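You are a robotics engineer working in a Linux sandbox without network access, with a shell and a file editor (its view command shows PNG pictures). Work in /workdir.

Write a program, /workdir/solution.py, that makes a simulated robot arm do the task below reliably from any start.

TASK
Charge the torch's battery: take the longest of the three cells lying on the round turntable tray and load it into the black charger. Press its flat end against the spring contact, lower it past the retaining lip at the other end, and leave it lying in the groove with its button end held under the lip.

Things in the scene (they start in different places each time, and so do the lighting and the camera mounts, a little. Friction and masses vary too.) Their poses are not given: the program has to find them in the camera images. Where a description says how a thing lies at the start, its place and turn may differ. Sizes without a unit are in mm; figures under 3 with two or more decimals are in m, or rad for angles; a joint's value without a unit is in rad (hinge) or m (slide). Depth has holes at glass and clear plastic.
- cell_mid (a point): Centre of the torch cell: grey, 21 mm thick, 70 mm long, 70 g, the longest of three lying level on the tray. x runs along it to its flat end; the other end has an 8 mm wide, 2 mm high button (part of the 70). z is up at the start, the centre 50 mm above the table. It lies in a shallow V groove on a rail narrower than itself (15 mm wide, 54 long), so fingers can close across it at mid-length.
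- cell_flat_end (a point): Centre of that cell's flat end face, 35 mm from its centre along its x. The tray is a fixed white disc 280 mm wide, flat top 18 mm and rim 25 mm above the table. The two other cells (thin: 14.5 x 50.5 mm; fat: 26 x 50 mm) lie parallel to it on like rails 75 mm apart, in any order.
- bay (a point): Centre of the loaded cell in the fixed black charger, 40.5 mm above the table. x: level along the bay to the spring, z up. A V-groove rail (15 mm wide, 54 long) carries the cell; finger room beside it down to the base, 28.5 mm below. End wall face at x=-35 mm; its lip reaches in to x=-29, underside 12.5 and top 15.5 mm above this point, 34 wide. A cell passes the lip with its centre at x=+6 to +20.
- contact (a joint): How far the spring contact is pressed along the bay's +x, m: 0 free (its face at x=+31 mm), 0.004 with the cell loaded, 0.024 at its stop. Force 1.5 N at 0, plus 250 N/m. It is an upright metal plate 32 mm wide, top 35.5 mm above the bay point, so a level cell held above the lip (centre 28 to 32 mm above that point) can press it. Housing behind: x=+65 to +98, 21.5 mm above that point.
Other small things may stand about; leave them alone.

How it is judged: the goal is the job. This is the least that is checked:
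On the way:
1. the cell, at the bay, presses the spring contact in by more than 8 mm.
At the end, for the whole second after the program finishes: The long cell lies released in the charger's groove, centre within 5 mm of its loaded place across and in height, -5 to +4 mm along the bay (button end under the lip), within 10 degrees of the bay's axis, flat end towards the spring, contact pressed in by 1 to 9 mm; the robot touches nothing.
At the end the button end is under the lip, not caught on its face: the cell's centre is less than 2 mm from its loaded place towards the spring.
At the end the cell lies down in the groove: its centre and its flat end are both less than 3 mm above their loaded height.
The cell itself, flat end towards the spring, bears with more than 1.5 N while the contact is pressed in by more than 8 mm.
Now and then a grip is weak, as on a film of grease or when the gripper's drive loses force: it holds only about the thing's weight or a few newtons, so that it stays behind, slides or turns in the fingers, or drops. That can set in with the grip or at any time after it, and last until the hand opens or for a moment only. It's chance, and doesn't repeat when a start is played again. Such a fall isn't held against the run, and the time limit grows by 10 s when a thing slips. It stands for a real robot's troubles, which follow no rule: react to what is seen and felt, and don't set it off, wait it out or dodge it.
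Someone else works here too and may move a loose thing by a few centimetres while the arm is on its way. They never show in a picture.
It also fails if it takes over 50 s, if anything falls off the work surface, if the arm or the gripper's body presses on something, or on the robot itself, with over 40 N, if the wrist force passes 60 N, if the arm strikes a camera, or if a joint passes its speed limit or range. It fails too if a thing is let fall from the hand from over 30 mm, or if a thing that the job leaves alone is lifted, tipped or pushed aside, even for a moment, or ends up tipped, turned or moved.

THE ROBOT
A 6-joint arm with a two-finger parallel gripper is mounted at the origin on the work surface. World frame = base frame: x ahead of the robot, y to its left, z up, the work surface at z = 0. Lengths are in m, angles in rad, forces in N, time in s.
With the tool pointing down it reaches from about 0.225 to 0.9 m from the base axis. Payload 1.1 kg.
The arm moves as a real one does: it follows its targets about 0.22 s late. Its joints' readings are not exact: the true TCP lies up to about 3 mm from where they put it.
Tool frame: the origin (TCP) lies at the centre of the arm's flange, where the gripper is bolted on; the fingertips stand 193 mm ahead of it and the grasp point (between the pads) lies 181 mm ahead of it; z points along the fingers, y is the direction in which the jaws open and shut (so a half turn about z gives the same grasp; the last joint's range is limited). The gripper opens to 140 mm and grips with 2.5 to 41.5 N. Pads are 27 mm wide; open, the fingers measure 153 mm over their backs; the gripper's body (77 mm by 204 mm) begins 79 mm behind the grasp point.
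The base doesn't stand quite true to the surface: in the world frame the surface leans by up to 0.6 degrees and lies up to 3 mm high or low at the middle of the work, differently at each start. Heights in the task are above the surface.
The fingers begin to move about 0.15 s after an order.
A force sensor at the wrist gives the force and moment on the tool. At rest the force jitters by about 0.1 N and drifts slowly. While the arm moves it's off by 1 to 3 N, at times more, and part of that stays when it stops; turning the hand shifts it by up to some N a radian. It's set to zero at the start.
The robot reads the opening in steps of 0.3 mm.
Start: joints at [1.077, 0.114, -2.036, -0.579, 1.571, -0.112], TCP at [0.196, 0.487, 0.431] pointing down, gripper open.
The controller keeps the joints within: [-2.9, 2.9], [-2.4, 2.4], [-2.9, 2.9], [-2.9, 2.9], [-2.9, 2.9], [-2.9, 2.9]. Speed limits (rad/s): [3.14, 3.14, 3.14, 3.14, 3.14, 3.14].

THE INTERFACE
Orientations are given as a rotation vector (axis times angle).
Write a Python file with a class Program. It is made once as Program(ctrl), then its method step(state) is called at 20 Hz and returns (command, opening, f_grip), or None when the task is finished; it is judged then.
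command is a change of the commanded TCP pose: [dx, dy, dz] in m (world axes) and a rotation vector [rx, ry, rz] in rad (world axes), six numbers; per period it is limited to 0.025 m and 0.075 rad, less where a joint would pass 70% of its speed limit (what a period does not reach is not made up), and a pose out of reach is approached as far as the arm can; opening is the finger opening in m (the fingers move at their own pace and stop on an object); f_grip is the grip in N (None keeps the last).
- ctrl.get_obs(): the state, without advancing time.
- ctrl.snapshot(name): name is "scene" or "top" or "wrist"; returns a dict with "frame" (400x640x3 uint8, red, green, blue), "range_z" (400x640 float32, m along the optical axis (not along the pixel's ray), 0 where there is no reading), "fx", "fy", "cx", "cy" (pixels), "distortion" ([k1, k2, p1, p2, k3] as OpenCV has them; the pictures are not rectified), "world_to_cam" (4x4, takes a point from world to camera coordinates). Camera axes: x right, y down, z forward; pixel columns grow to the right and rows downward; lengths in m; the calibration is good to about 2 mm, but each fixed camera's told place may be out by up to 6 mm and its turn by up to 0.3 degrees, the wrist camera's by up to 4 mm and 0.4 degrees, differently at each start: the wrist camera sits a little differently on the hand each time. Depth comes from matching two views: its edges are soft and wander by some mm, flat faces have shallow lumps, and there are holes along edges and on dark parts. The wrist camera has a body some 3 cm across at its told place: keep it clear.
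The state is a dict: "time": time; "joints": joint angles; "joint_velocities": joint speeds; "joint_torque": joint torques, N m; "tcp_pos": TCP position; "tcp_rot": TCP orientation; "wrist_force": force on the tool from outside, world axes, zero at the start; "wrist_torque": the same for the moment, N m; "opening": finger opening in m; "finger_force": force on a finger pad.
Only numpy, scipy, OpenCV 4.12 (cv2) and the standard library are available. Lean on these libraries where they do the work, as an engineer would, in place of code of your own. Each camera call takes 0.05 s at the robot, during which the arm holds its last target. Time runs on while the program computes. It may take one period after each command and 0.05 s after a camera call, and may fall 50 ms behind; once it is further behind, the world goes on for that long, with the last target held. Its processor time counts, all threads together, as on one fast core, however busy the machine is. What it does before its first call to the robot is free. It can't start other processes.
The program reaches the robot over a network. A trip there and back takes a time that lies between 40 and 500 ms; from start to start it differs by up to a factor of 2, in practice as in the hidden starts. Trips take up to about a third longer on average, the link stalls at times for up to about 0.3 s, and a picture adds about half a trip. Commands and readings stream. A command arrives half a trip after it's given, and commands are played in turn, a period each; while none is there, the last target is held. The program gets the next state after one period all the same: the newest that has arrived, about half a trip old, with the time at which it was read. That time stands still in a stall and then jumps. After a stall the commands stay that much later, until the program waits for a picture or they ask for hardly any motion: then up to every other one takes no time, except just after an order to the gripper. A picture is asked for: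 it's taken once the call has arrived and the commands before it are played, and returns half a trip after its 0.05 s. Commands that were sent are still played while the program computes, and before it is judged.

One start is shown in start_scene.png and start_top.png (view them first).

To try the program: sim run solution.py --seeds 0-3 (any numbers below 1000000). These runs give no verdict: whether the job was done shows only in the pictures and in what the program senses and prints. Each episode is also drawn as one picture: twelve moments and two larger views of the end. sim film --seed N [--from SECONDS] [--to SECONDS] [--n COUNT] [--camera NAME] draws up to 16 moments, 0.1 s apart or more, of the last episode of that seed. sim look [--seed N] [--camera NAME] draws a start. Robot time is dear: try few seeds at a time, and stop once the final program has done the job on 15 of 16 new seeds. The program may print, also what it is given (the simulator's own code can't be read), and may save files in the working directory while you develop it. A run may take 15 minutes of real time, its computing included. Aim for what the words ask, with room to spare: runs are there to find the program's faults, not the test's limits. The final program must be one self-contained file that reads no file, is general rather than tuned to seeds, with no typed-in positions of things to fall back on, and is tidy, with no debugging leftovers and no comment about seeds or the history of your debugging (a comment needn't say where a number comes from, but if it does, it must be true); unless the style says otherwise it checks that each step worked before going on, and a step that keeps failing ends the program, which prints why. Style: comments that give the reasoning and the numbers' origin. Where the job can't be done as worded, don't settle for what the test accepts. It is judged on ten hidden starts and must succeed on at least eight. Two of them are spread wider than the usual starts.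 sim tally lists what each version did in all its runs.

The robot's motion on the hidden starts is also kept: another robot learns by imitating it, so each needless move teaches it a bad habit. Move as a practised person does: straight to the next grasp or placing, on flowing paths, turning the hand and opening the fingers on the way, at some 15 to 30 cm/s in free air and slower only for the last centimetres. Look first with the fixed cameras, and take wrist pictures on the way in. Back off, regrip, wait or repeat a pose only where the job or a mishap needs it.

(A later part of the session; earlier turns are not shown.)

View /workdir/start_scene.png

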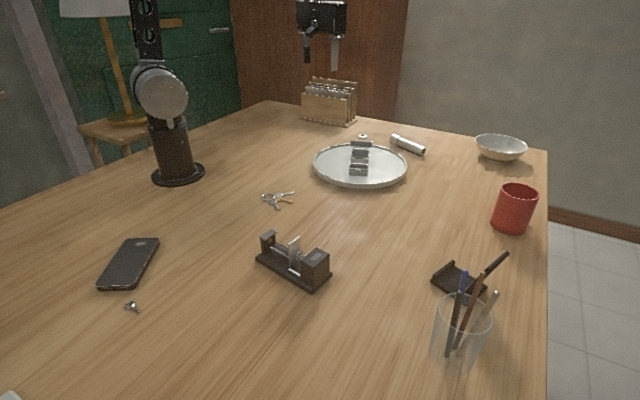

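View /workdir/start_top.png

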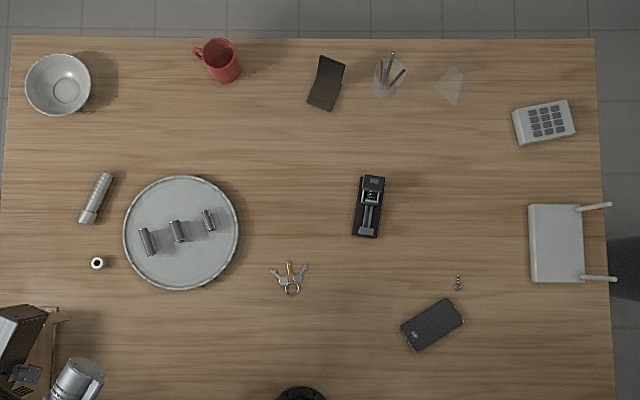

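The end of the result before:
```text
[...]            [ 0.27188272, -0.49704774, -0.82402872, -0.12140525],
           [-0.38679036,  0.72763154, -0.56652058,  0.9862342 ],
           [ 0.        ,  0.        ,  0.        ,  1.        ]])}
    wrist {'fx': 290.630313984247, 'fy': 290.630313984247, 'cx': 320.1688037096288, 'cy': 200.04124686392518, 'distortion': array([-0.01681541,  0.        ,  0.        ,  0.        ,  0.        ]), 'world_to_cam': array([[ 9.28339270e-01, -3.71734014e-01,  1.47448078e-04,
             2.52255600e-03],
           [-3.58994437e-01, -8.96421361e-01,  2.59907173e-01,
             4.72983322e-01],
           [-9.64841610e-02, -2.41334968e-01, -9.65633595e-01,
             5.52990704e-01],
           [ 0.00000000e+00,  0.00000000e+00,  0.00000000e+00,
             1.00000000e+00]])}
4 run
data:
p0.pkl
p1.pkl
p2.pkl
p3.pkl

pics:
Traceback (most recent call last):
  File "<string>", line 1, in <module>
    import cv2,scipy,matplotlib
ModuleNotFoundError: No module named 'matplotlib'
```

```bash
cd /workdir; cat > v.py <<'E'
import pickle,numpy as np,cv2
def cloud(s):
    K=np.array([[s['fx'],0,s['cx']],[0,s['fy'],s['cy']],[0,0,1]])
    u,v=np.meshgrid(np.arange(640.),np.arange(400.))
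    n=cv2.undistortPoints(np.stack([u,v],-1).reshape(-1,1,2),K,s['distortion']).reshape(400,640,2)
    z=s['range_z']; P=np.dstack([n*z[...,None],z]); T=np.linalg.inv(s['world_to_cam'])
    W=P@T[:3,:3].T+T[:3,3]; W[z==0]=np.nan; return W
def hm(s,lo=-.01,hi=.09):
    W=cloud(s); h=np.nan_to_num((W[...,2]-lo)/(hi-lo)); im=cv2.applyColorMap((np.clip(h,0,1)*255).astype(np.uint8),cv2.COLORMAP_TURBO); im[s['range_z']==0]=0; return im
if __name__=='__main__':
    rows=[]
    for i in range(4):
        d=pickle.load(open(f'data/p{i}.pkl','rb'))
        rows.append(np.hstack([d['top']['frame'][...,::-1],hm(d['top']),d['wrist']['frame'][...,::-1]]))
        print(np.linalg.inv(d['top']['world_to_cam'])[:3,3],np.linalg.inv(d['scene']['world_to_cam'])[:3,3])
    cv2.imwrite('a.png',np.vstack(rows))
    rows=[]
    for i in range(4):
        d=pickle.load(open(f'data/p{i}.pkl','rb'))
        rows.append(np.hstack([d['scene']['frame'][...,::-1],hm(d['scene']),hm(d['wrist'],0,.3)]))
    cv2.imwrite('b.png',np.vstack(rows))
    from scipy.spatial.transform import Rotation as R
    for i in range(4):
        d=pickle.load(open(f'data/p{i}.pkl','rb'))
        T=np.eye(4);T[:3,:3]=R.from_rotvec(d['st']['tcp_rot']).as_matrix();T[:3,3]=d['st']['tcp_pos']
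        print(np.round(np.linalg.inv(T)@np.linalg.inv(d['wrist']['world_to_cam']),4))
E
python3 v.py
```

View /workdir/a.png

View /workdir/b.png

```text
[ 0.38639594 -0.02227305  1.21718159] [ 0.79152014 -0.582182    0.43456315]
[ 0.39402977 -0.04017992  1.19782891] [ 0.78521018 -0.56365654  0.47473025]
[ 0.38559807 -0.01445749  1.22085921] [ 0.80362373 -0.55803271  0.45709393]
[ 0.38866057 -0.02629689  1.21899115] [ 0.79908065 -0.57161688  0.46111482]
[[ 9.000e-04 -9.661e-01 -2.583e-01  7.540e-02]
 [ 1.000e+00  8.000e-04  6.000e-04 -3.100e-03]
 [-3.000e-04 -2.583e-01  9.661e-01  1.960e-02]
 [ 0.000e+00  0.000e+00  0.000e+00  1.000e+00]]
[[ 9.000e-04 -9.661e-01 -2.583e-01  7.540e-02]
 [ 1.000e+00  8.000e-04  6.000e-04 -3.100e-03]
 [-3.000e-04 -2.583e-01  9.661e-01  1.960e-02]
 [ 0.000e+00  0.000e+00  0.000e+00  1.000e+00]]
[[ 9.000e-04 -9.661e-01 -2.583e-01  7.540e-02]
 [ 1.000e+00  8.000e-04  6.000e-04 -3.100e-03]
 [-3.000e-04 -2.583e-01  9.661e-01  1.960e-02]
 [ 0.000e+00  0.000e+00  0.000e+00  1.000e+00]]
[[ 9.000e-04 -9.661e-01 -2.583e-01  7.540e-02]
 [ 1.000e+00  8.000e-04  6.000e-04 -3.100e-03]
 [-4.000e-04 -2.583e-01  9.661e-01  1.960e-02]
 [ 0.000e+00  0.000e+00  0.000e+00  1.000e+00]]
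```

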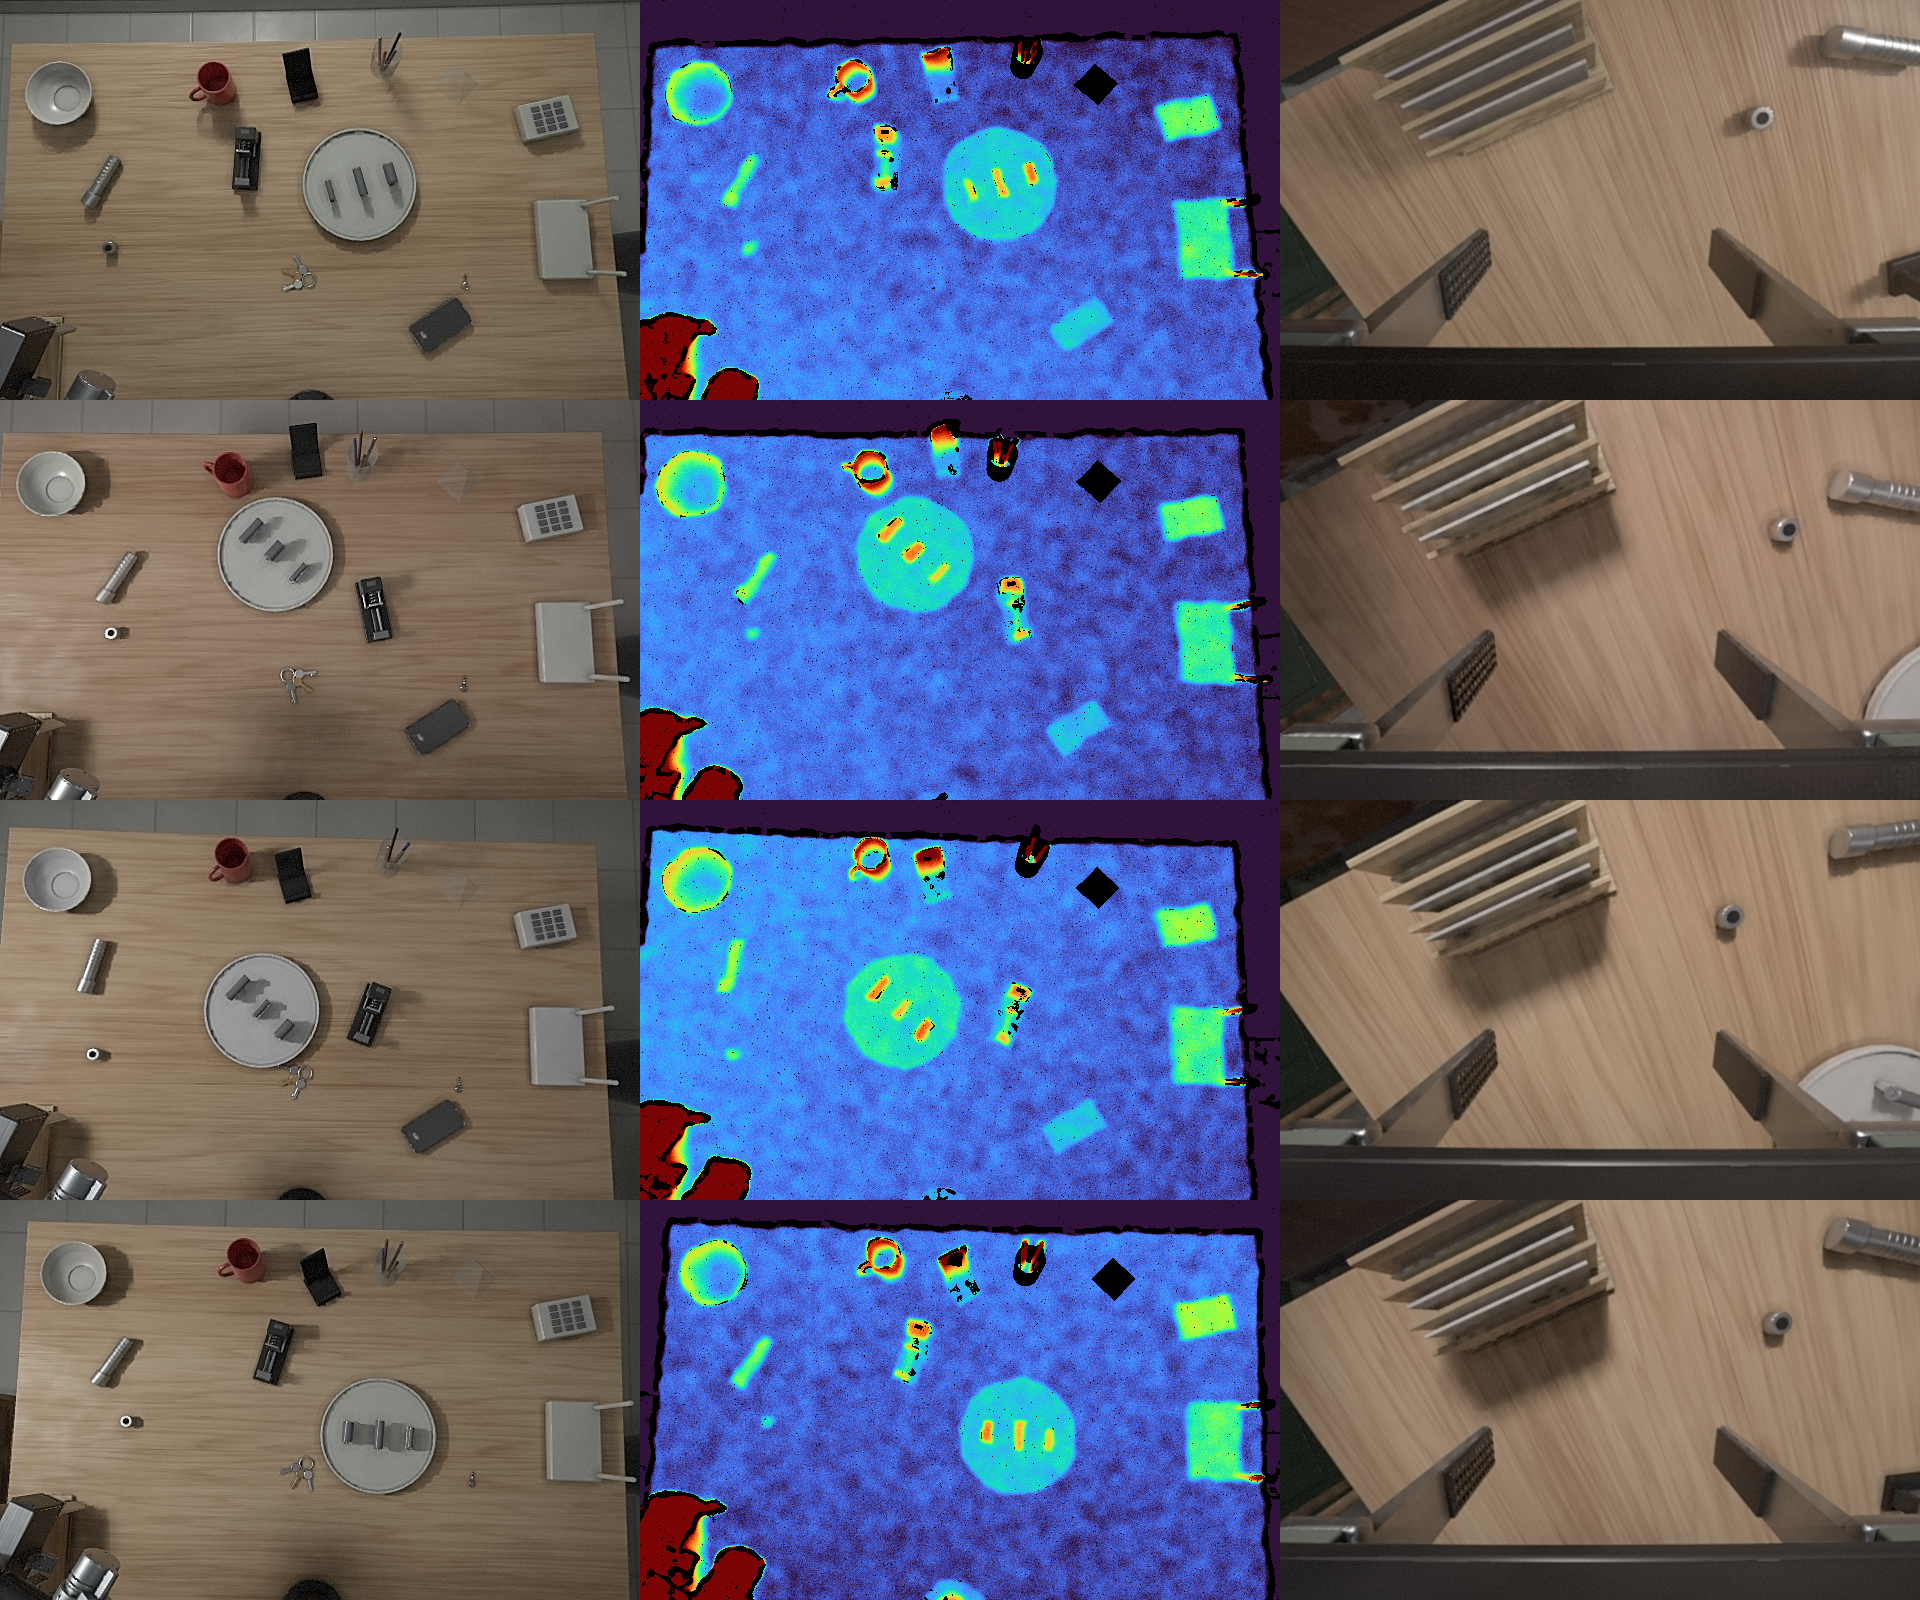

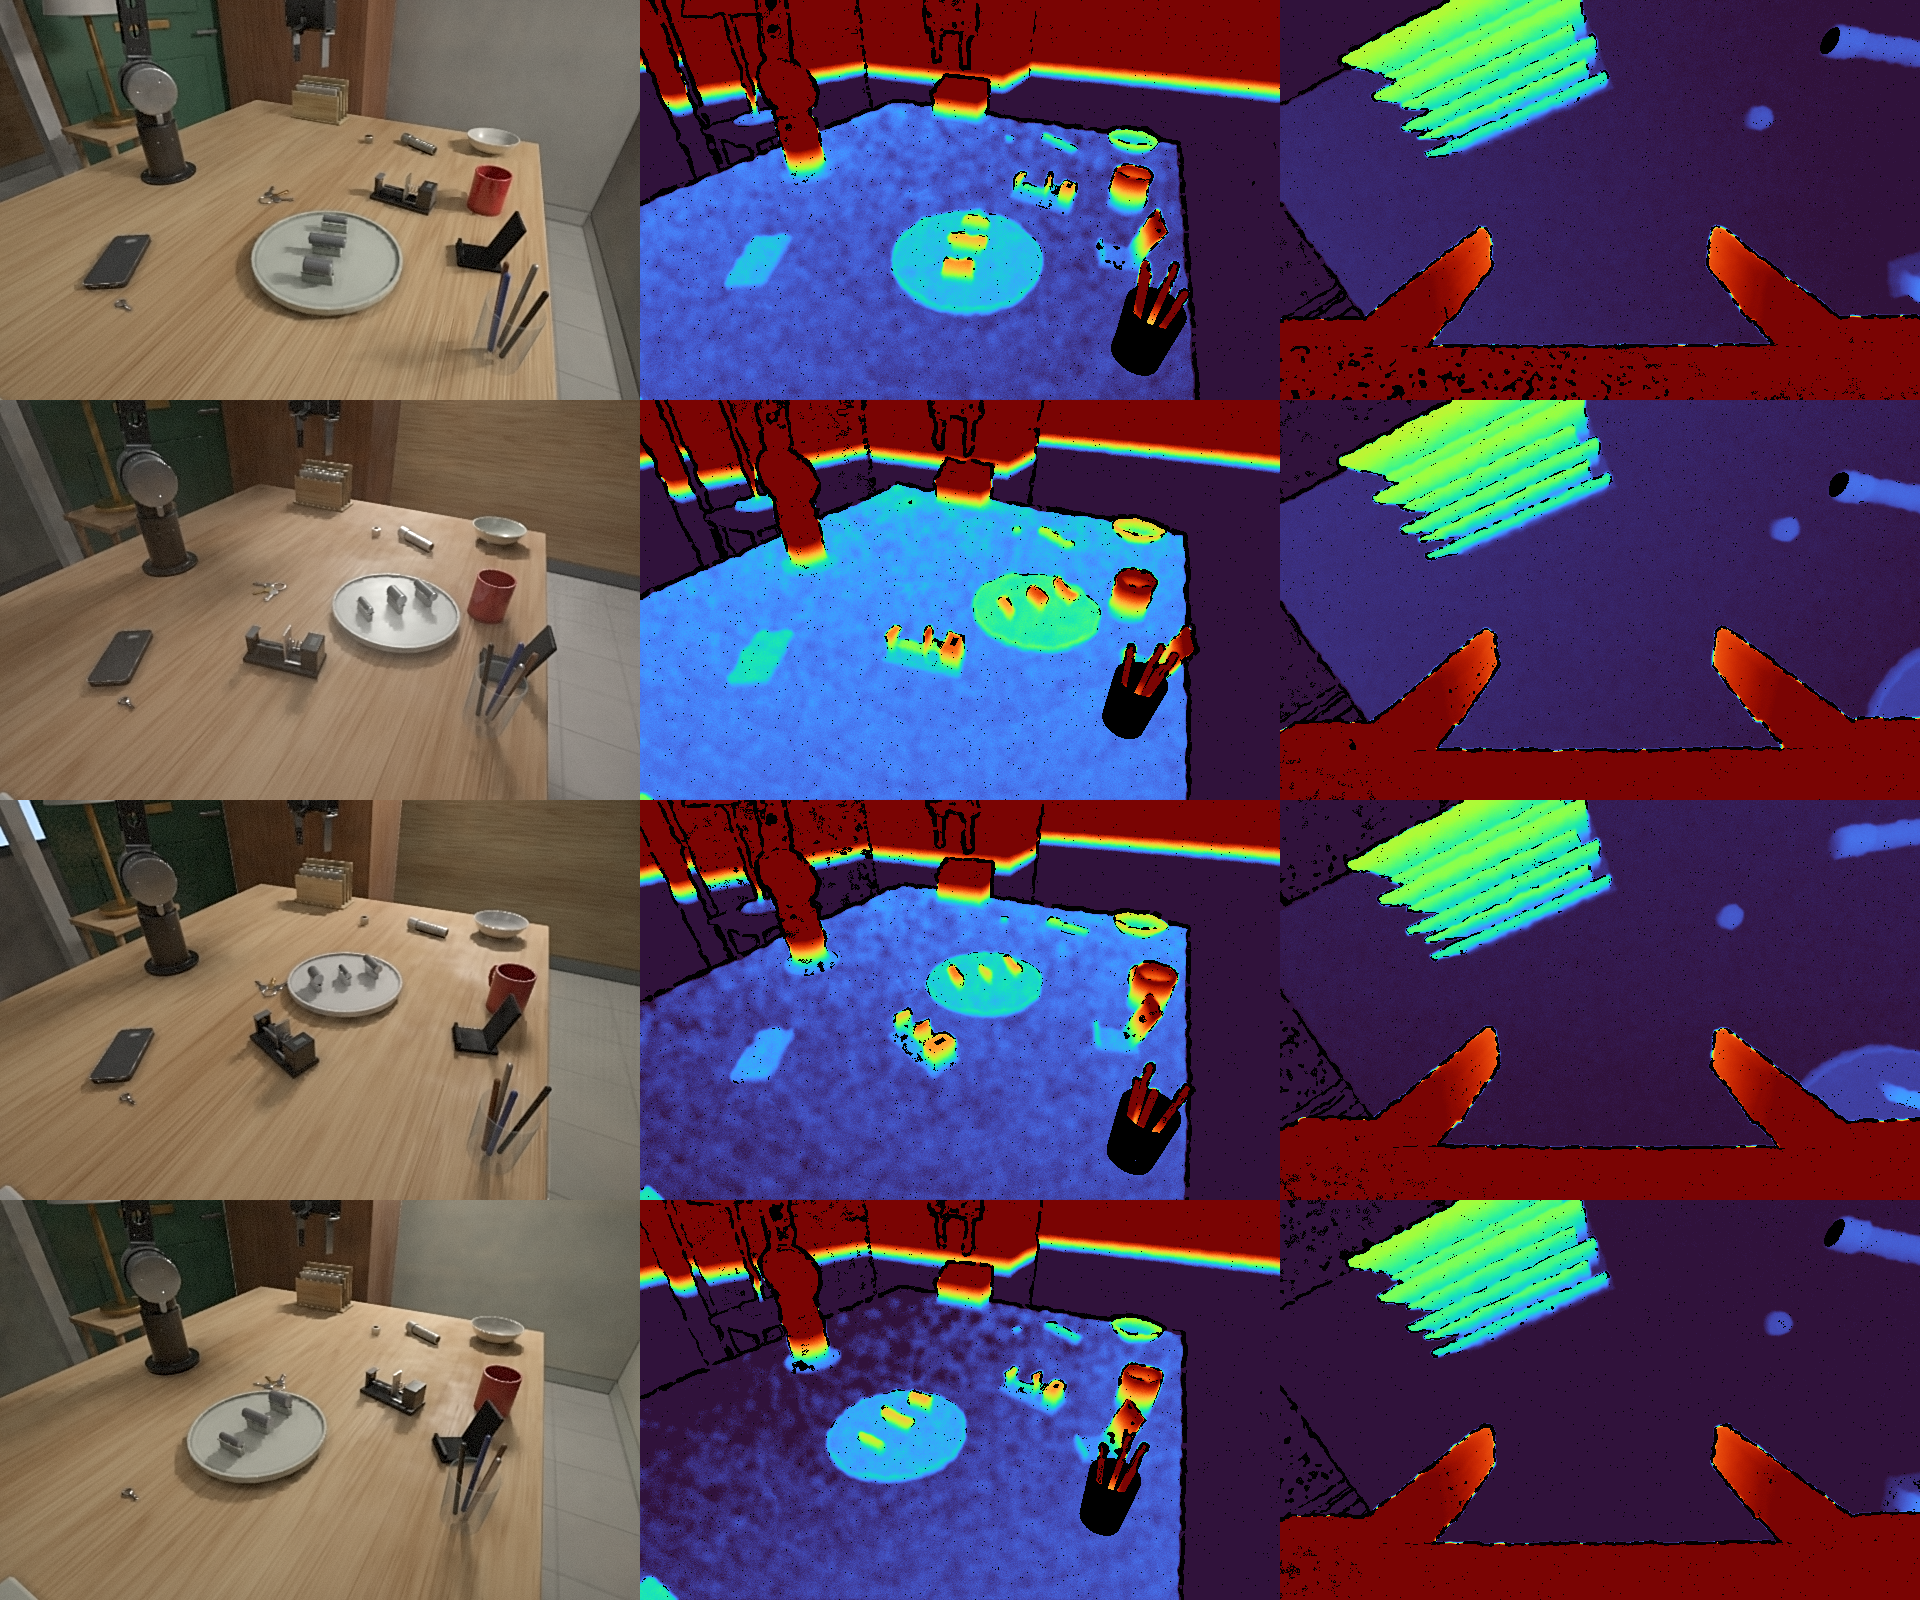

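```bash
cd /workdir; cat > v2.py <<'E'
from v import *
tc=[(360,185),(275,154),(262,211),(378,235)]; sc=[(327,245),(396,200),(344,175),(256,220)]; cc=[(247,160),(375,208),(370,215),(274,152)]; cs=[(403,193),(285,250),(284,245),(392,190)]
rows=[]
for i in range(4):
    d=pickle.load(open(f'data/p{i}.pkl','rb'))
    r=[]
    for k,c in (('top',tc[i]),('scene',sc[i]),('top',cc[i]),('scene',cs[i])):
        r.append(cv2.resize(d[k]['frame'][c[1]-40:c[1]+40,c[0]-48:c[0]+48,::-1],None,fx=5,fy=5,interpolation=cv2.INTER_CUBIC))
    rows.append(np.hstack(r))
cv2.imwrite('a.png',np.vstack(rows))
E
python3 v2.py; sim look --seed 5; sim look --seed 6 --camera top; sim tally; ls pics
```

View /workdir/a.png

```text
picture: /workdir/pics/look_1.png
picture: /workdir/pics/look_2.png
version 1, probe.py: 4 runs, on seeds 0-3; peak wrist force 0 N, highest fall 0 mm, largest shift of a thing to be left alone 0 mm
The program as it stands hasn't run.
look_1.png
look_2.png
```

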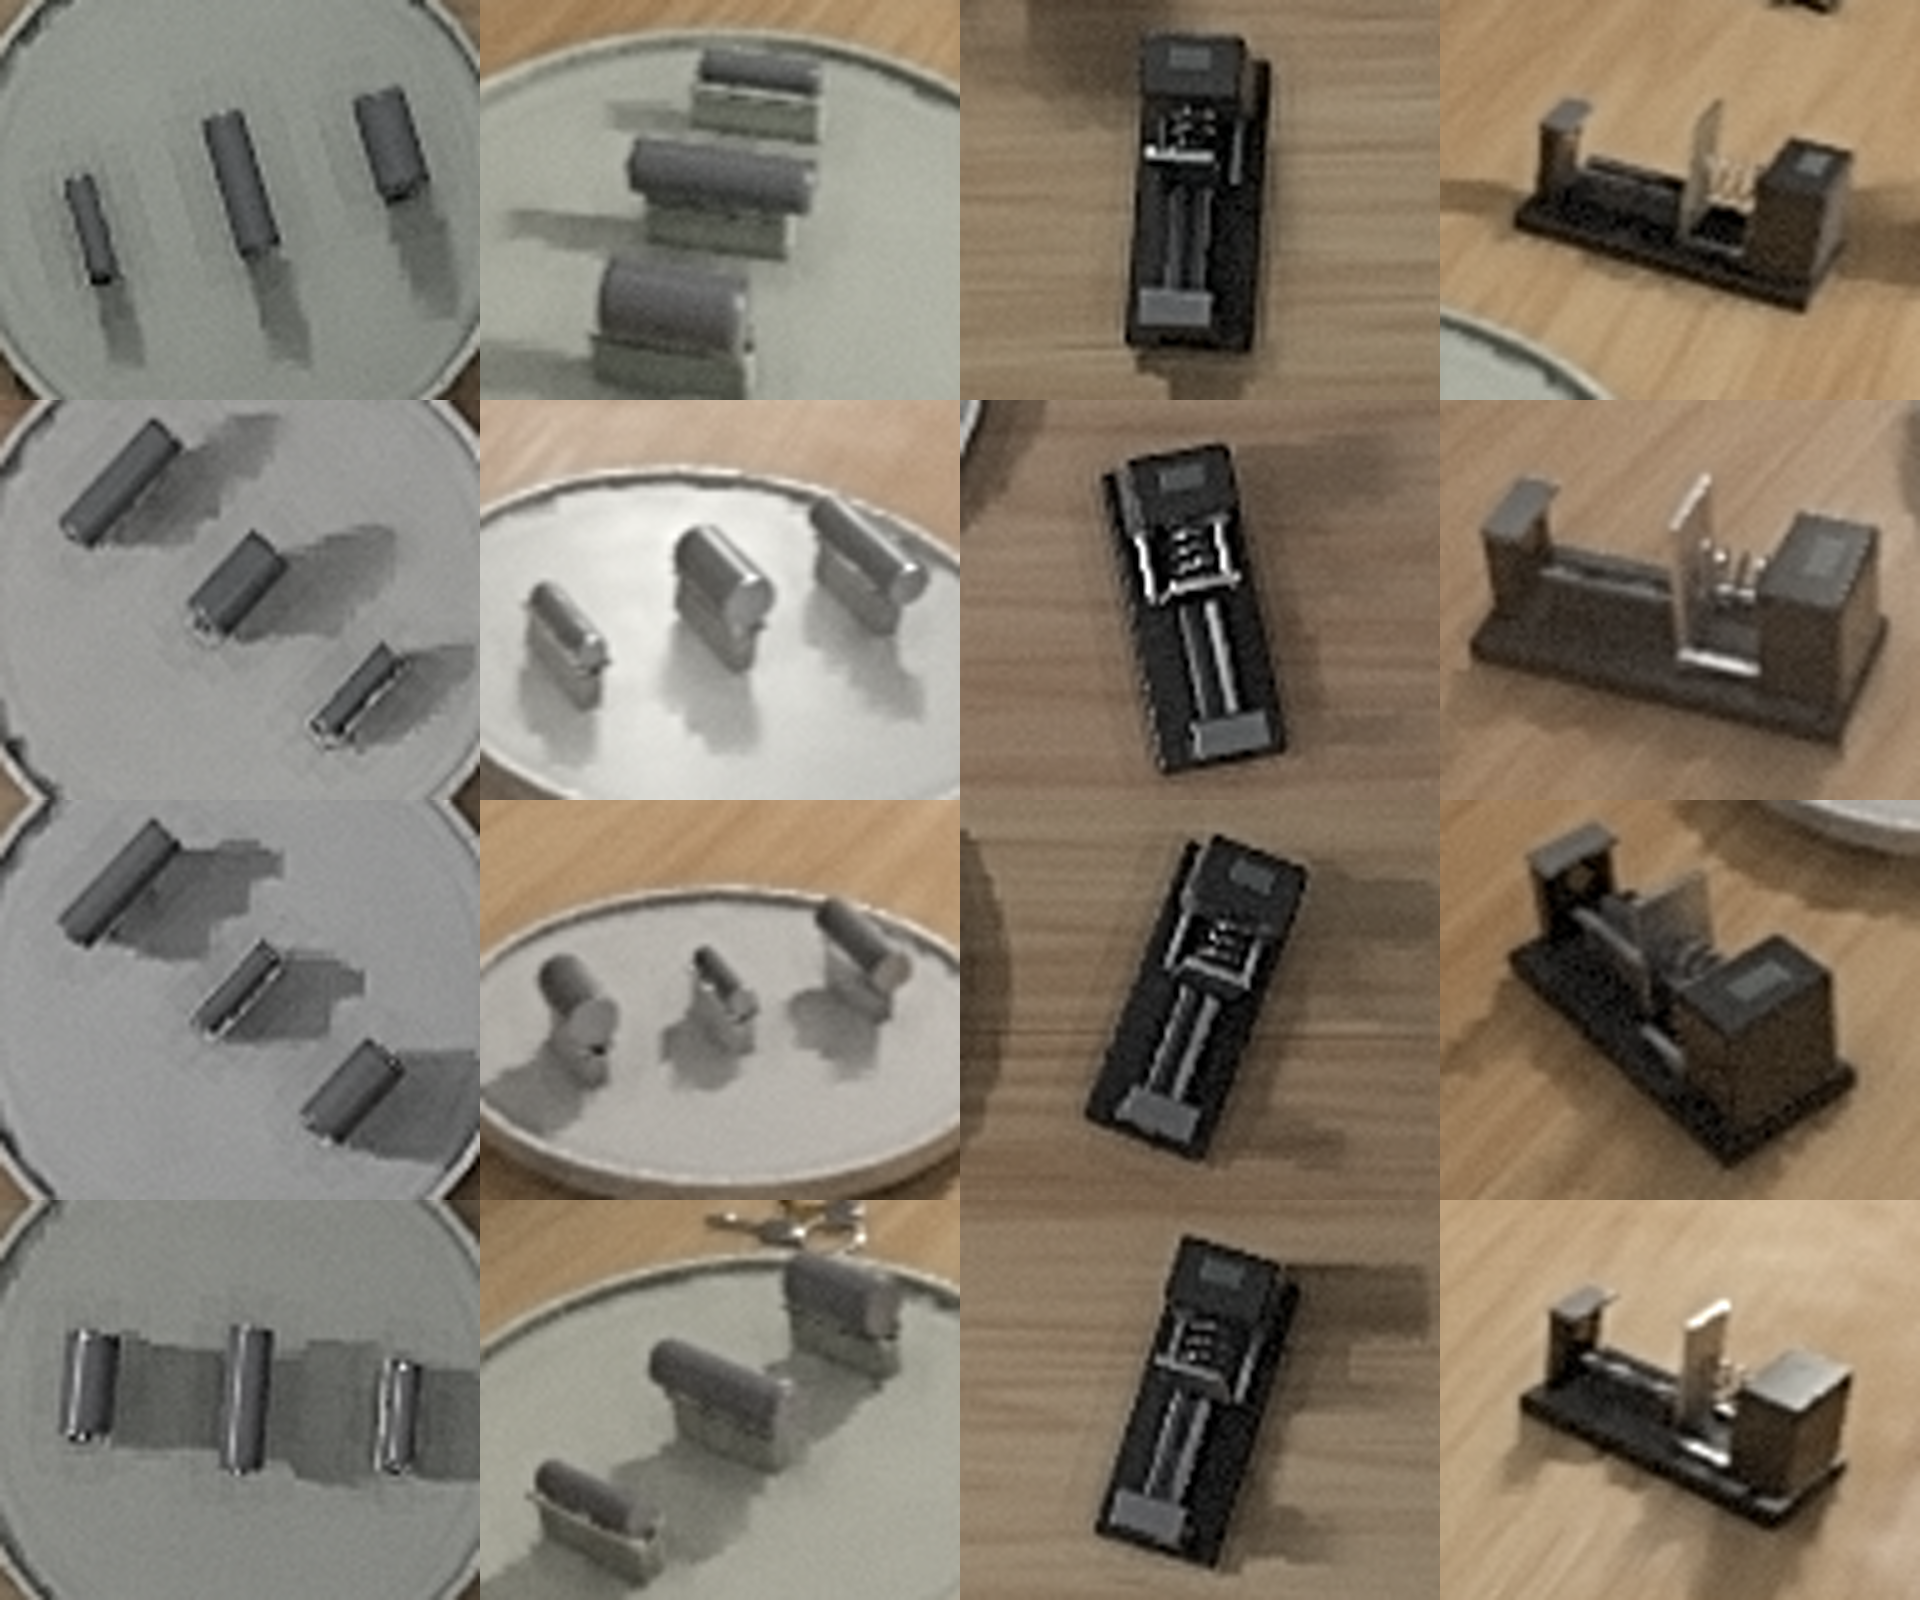

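```bash
cd /workdir; for s in $(seq 10 29); do sim look --seed $s --camera top; done >looks.txt; python3 -c "
import cv2,numpy as np
f=[l.split()[-1] for l in open('looks.txt')]
im=[cv2.imread(x) for x in f]; print(im[0].shape)
im=[i[20:340,100:540] for i in im]
cv2.imwrite('a.png',np.vstack([np.hstack(im[i:i+4]) for i in range(0,20,4)]))"
```

View /workdir/a.png

```text
(400, 640, 3)
```

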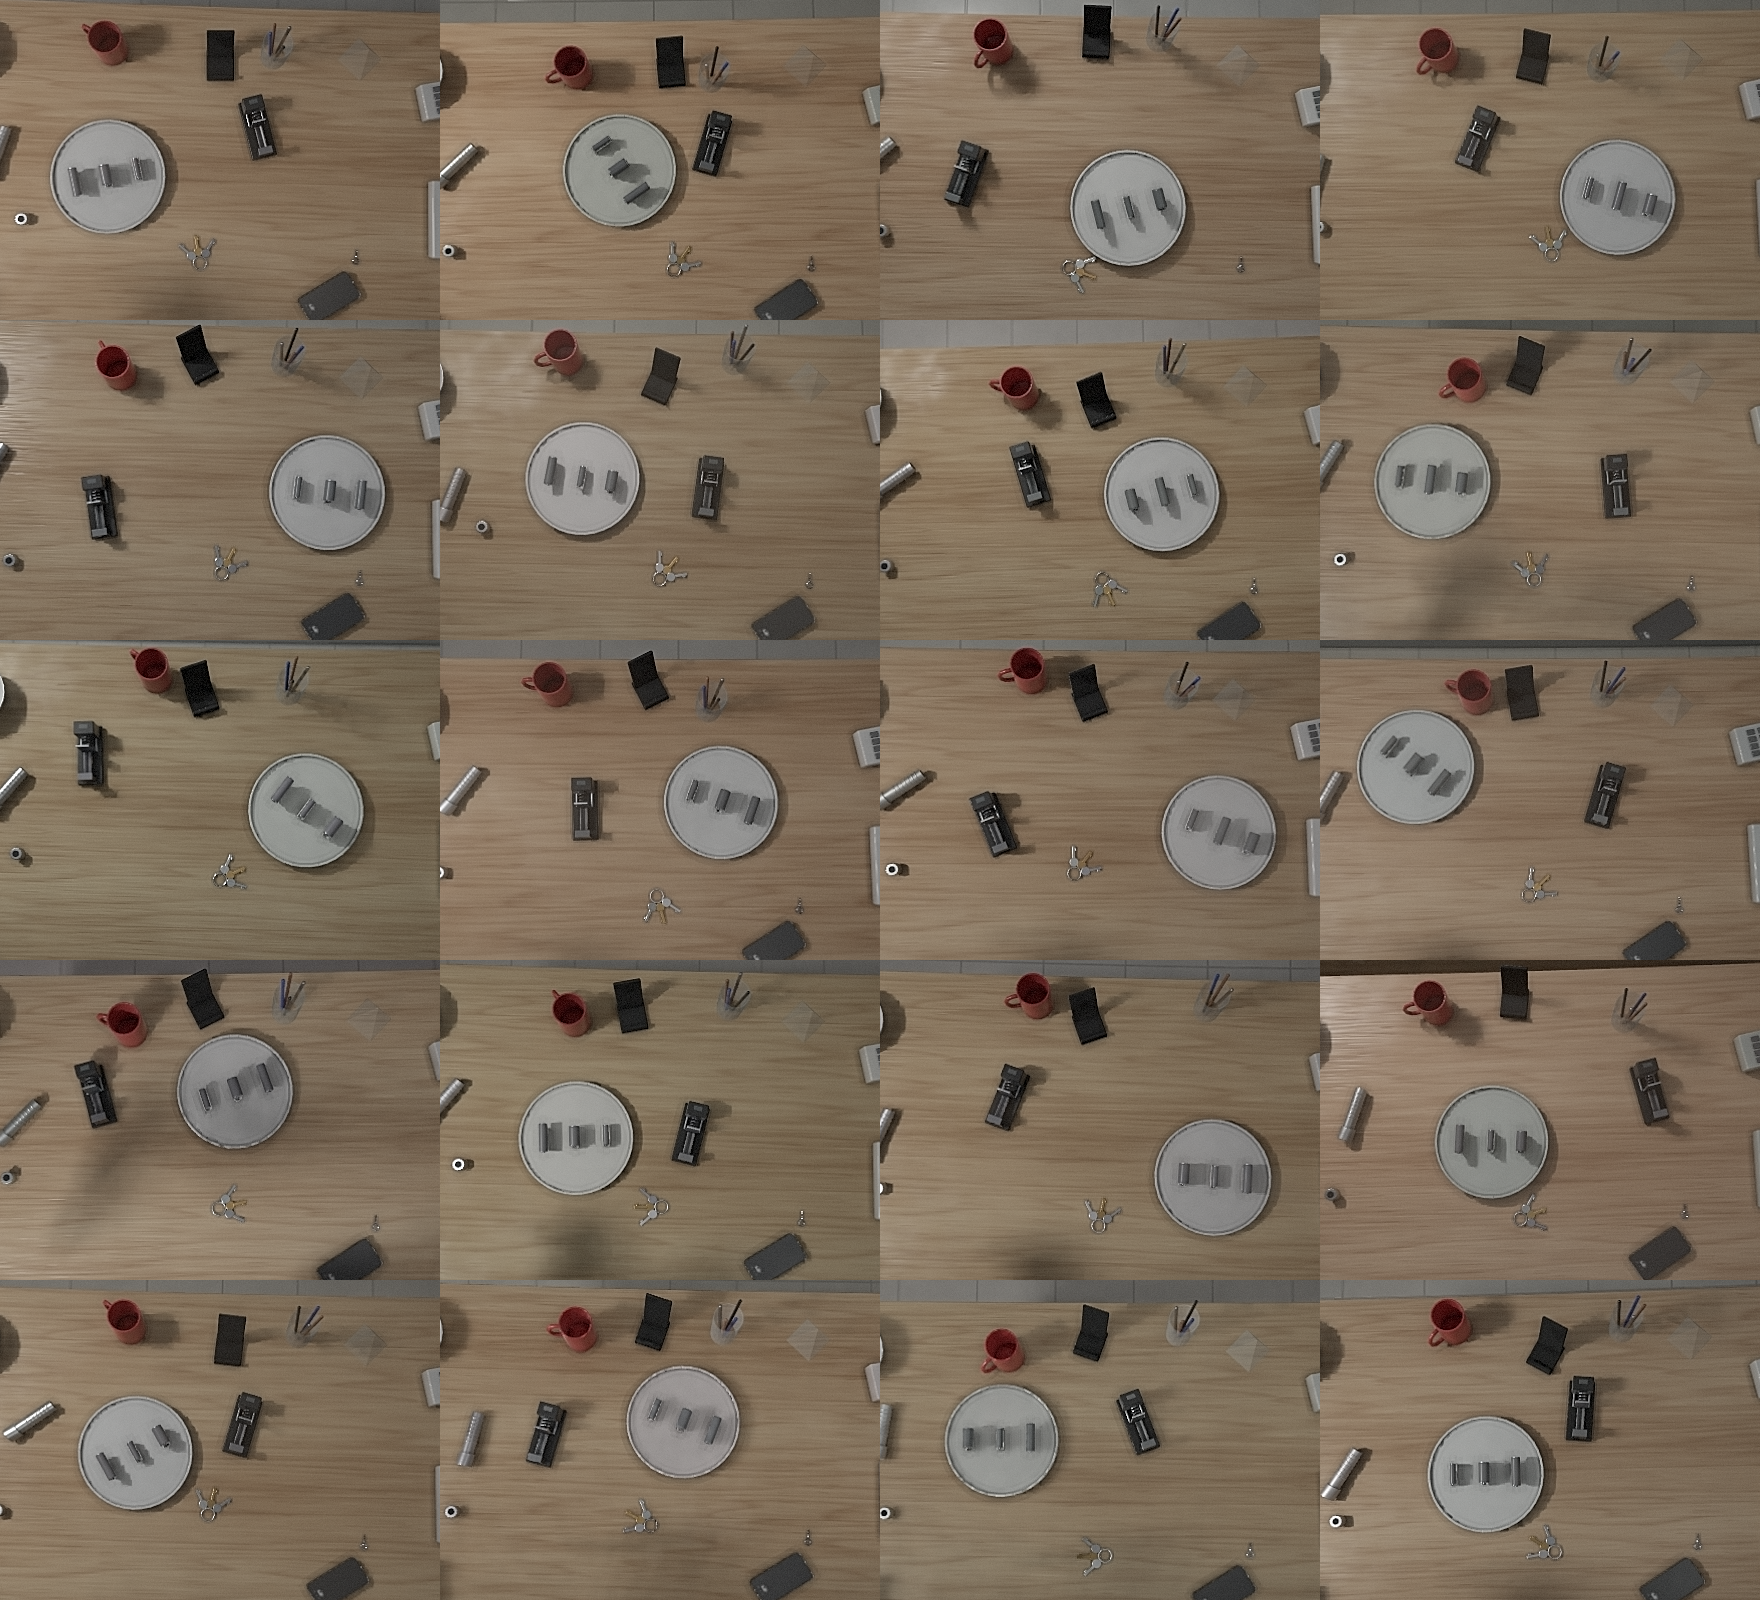

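```bash
cd /workdir; cat > c1.py <<'E'
import numpy as np, cv2
from scipy import ndimage
def cloud(s):
    K=np.array([[s['fx'],0,s['cx']],[0,s['fy'],s['cy']],[0,0,1]])
    u,v=np.meshgrid(np.arange(640.),np.arange(400.))
    n=cv2.undistortPoints(np.stack([u,v],-1).reshape(-1,1,2),K,s['distortion']).reshape(400,640,2)
    z=s['range_z']; P=np.dstack([n*z[...,None],z]); T=np.linalg.inv(s['world_to_cam'])
    W=P@T[:3,:3].T+T[:3,3]; W[z==0]=np.nan; return W
def coarse(s):
    W=cloud(s); P=W[::4,::4].reshape(-1,3); P=P[np.abs(P[:,2])<.03]
    A=np.c_[P[:,:2],np.ones(len(P))]; k=np.ones(len(P),bool)
    for t in (.012,.006,.004,.004):
        c=np.linalg.lstsq(A[k],P[k,2],rcond=None)[0]; k=np.abs(P[:,2]-A@c)<t
    H=W[...,2]-W[...,0]*c[0]-W[...,1]*c[1]-c[2]
    g=s['frame'].max(2)
    m=((H>.01)&(H<.08)|np.isnan(H)).astype(np.uint8)
    m=cv2.morphologyEx(m,cv2.MORPH_OPEN,np.ones((3,3)))
    n,l=cv2.connectedComponents(m); out={}
    for i in range(1,n):
        k=(l==i)&~np.isnan(H)
        if k.sum()<300: continue
        r=cv2.minAreaRect(W[k][:,:2].astype(np.float32)*1000)
        a,b=sorted(r[1])
        if 260<a<310 and b<330:
            n2,l2=cv2.connectedComponents((k&(H>.04)).astype(np.uint8)); best=None
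            for j in range(1,n2):
                q=W[l2==j][:,:2]
                if len(q)<30: continue
                w,v=np.linalg.eigh(np.cov(q.T))
                if best is None or w[1]>best[0]: best=(w[1],q.mean(0),v[:,1]*np.sign(v[0,1]))
            out['cell']=best[1:]
        if 45<a<80 and 135<b<180 and np.median(g[k])<90 and .045<np.percentile(H[k],90)<.072:
            q=W[k][:,:2]; bx=cv2.boxPoints(r); e=max(bx[1]-bx[0],bx[2]-bx[1],key=np.linalg.norm); e=e/np.linalg.norm(e)*np.sign(e[0])
            out['bay']=(np.array(r[0])/1000-e*.027,e); out['r']=r
    out['plane']=c
    return out
if __name__=='__main__':
    import pickle
    for i in range(4): print(coarse(pickle.load(open(f'data/p{i}.pkl','rb'))['top']))
E
python3 c1.py
cat c1.py | sed '/__main__/,$d' > probe2.py; cat >> probe2.py <<'E'
import pickle,os
from scipy.spatial.transform import Rotation as Ro
def down(y): return Ro.from_euler('z',y)*Ro.from_euler('x',np.pi)
class Program:
    def __init__(s,c): s.c=c; s.g=None; s.log=[]; s.pics=[]; s.op=.14; s.f=30
    def step(s,st):
        s.st=st
        if s.g is None:
            s.p=st['tcp_pos'].copy(); s.R=Ro.from_rotvec(st['tcp_rot']); s.g=s.run()
        r=next(s.g,None)
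        s.log.append((st,s.p.copy(),s.op))
        if r is None:
            i=0
            while os.path.exists(f'/workdir/data/q{i}.pkl'): i+=1
            pickle.dump((s.log,s.pics,s.o),open(f'/workdir/data/q{i}.pkl','wb'))
        return r
    def to(s,p,R):
        d=np.r_[p-s.p,(R*s.R.inv()).as_rotvec()]; s.p=p;s.R=R; return d,s.op,s.f
    def pic(s,tag,cam='wrist'): 
        x=s.c.snapshot(cam); s.pics.append((tag,x,s.c.get_obs(),len(s.log)))
    def mv(s,g,y,v=.2,mid=None):
        p=np.array(g)+[0,0,.181]; p0=s.p; R0=s.R; w=(down(y)*R0.inv()).as_rotvec()
        n=int(max(np.linalg.norm(p-p0)/v,np.linalg.norm(w)/.8,.3)*20*1.3)
        for i in range(1,n+1):
            u=.5-.5*np.cos(np.pi*i/n)
            yield s.to(p0+(p-p0)*u,Ro.from_rotvec(w*u)*R0)
            if mid and i==n//2: s.pic(mid)
    def wait(s,n):
        for i in range(n): yield s.to(s.p,s.R)
    def run(s):
        s.pic('top','top'); s.pic('scene','scene'); s.pic('start'); o=s.o=coarse(s.pics[0][1])
        (c,a),(b,e)=o['cell'],o['bay']; y=np.arctan2(a[1],a[0]); yb=np.arctan2(e[1],e[0])
        s.op=.06
        yield from s.mv([*c,.2],y); yield from s.wait(12); s.pic('c200')
        yield from s.mv([*c,.12],y,mid='cmove'); yield from s.wait(12); s.pic('c120')
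        yield from s.mv([*c,.085],y); yield from s.wait(12); s.pic('c85')
        z=o['plane']@[*c,1]
        yield from s.mv([*c,.05+z],y,.08); yield from s.wait(12); s.pic('c50')
        s.op=0; yield from s.wait(25); s.pic('closed')
        yield from s.mv([*c,.14],y); yield from s.wait(10); s.pic('lifted')
        yield from s.mv([*b,.14],yb,mid='bmove'); yield from s.wait(12); s.pic('b140')
        yield from s.mv([*(b-e*.015),.10],yb); yield from s.wait(12); s.pic('b100')
        z=o['plane']@[*b,1]
        yield from s.mv([*(b-e*.015),.0705+z],yb,.08); yield from s.wait(12); s.pic('b70')
        yield from s.mv([*(b+e*.012),.0705+z],yb,.02); yield from s.wait(12); s.pic('press'); s.pic('presst','top'); s.pic('presss','scene')
E
sim run probe2.py --seeds 0-2
```

```text
{'bay': (array([0.60576375, 0.16041409]), array([ 0.99975747, -0.02202449], dtype=float32)), 'r': ((632.7572021484375, 159.81942749023438), (65.81123352050781, 172.45567321777344), 88.73799133300781), 'cell': (array([ 0.55833069, -0.11931963]), array([0.94974714, 0.31301816])), 'plane': array([-0.00957374,  0.00508162,  0.00612225])}
{'cell': (array([0.69112855, 0.12753941]), array([ 0.70786951, -0.70634323])), 'bay': (array([ 0.47771577, -0.16996922]), array([0.99151343, 0.13000423], dtype=float32)), 'r': ((504.48663330078125, -166.4591064453125), (165.82691955566406, 70.06442260742188), 7.469833850860596), 'plane': array([-0.00050825,  0.00718285,  0.00227243])}
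{'cell': (array([0.54822319, 0.16066333]), array([ 0.77391619, -0.63328803])), 'bay': (array([ 0.4746065 , -0.14893978]), array([ 0.91865623, -0.39505783], dtype=float32)), 'r': ((499.41021728515625, -159.60633850097656), (66.11852264404297, 160.33688354492188), 66.73041534423828), 'plane': array([0.00456255, 0.00739739, 0.00267457])}
{'bay': (array([0.59872027, 0.11335937]), array([ 0.9789386, -0.2041551], dtype=float32)), 'r': ((625.151611328125, 107.84718322753906), (72.34068298339844, 166.72171020507812), 78.21995544433594), 'cell': (array([ 0.42320429, -0.15372641]), array([ 0.99929416, -0.0375656 ])), 'plane': array([ 0.00927938, -0.00058066, -0.00380272])}
seed 0: ran (21.37 s, 0.07 s of it while the program computed)
  peaks (forces smoothed over 0.04 s; joint_speed as a share of its limit): {'wrist_N': 21.04, 'joint_speed': 0.3}
seed 1: ran (21.27 s, 0.07 s of it while the program computed)
  peaks (forces smoothed over 0.04 s; joint_speed as a share of its limit): {'wrist_N': 12.76, 'joint_speed': 0.22}
seed 2: ran (20.18 s, 0.07 s of it while the program computed)
  peaks (forces smoothed over 0.04 s; joint_speed as a share of its limit): {'wrist_N': 6.29, 'joint_speed': 0.2}
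seed 0 drawn, picture: /workdir/pics/film_7_0.png
seed 1 drawn, picture: /workdir/pics/film_7_1.png
seed 2 drawn, picture: /workdir/pics/film_7_2.png
3 run
```

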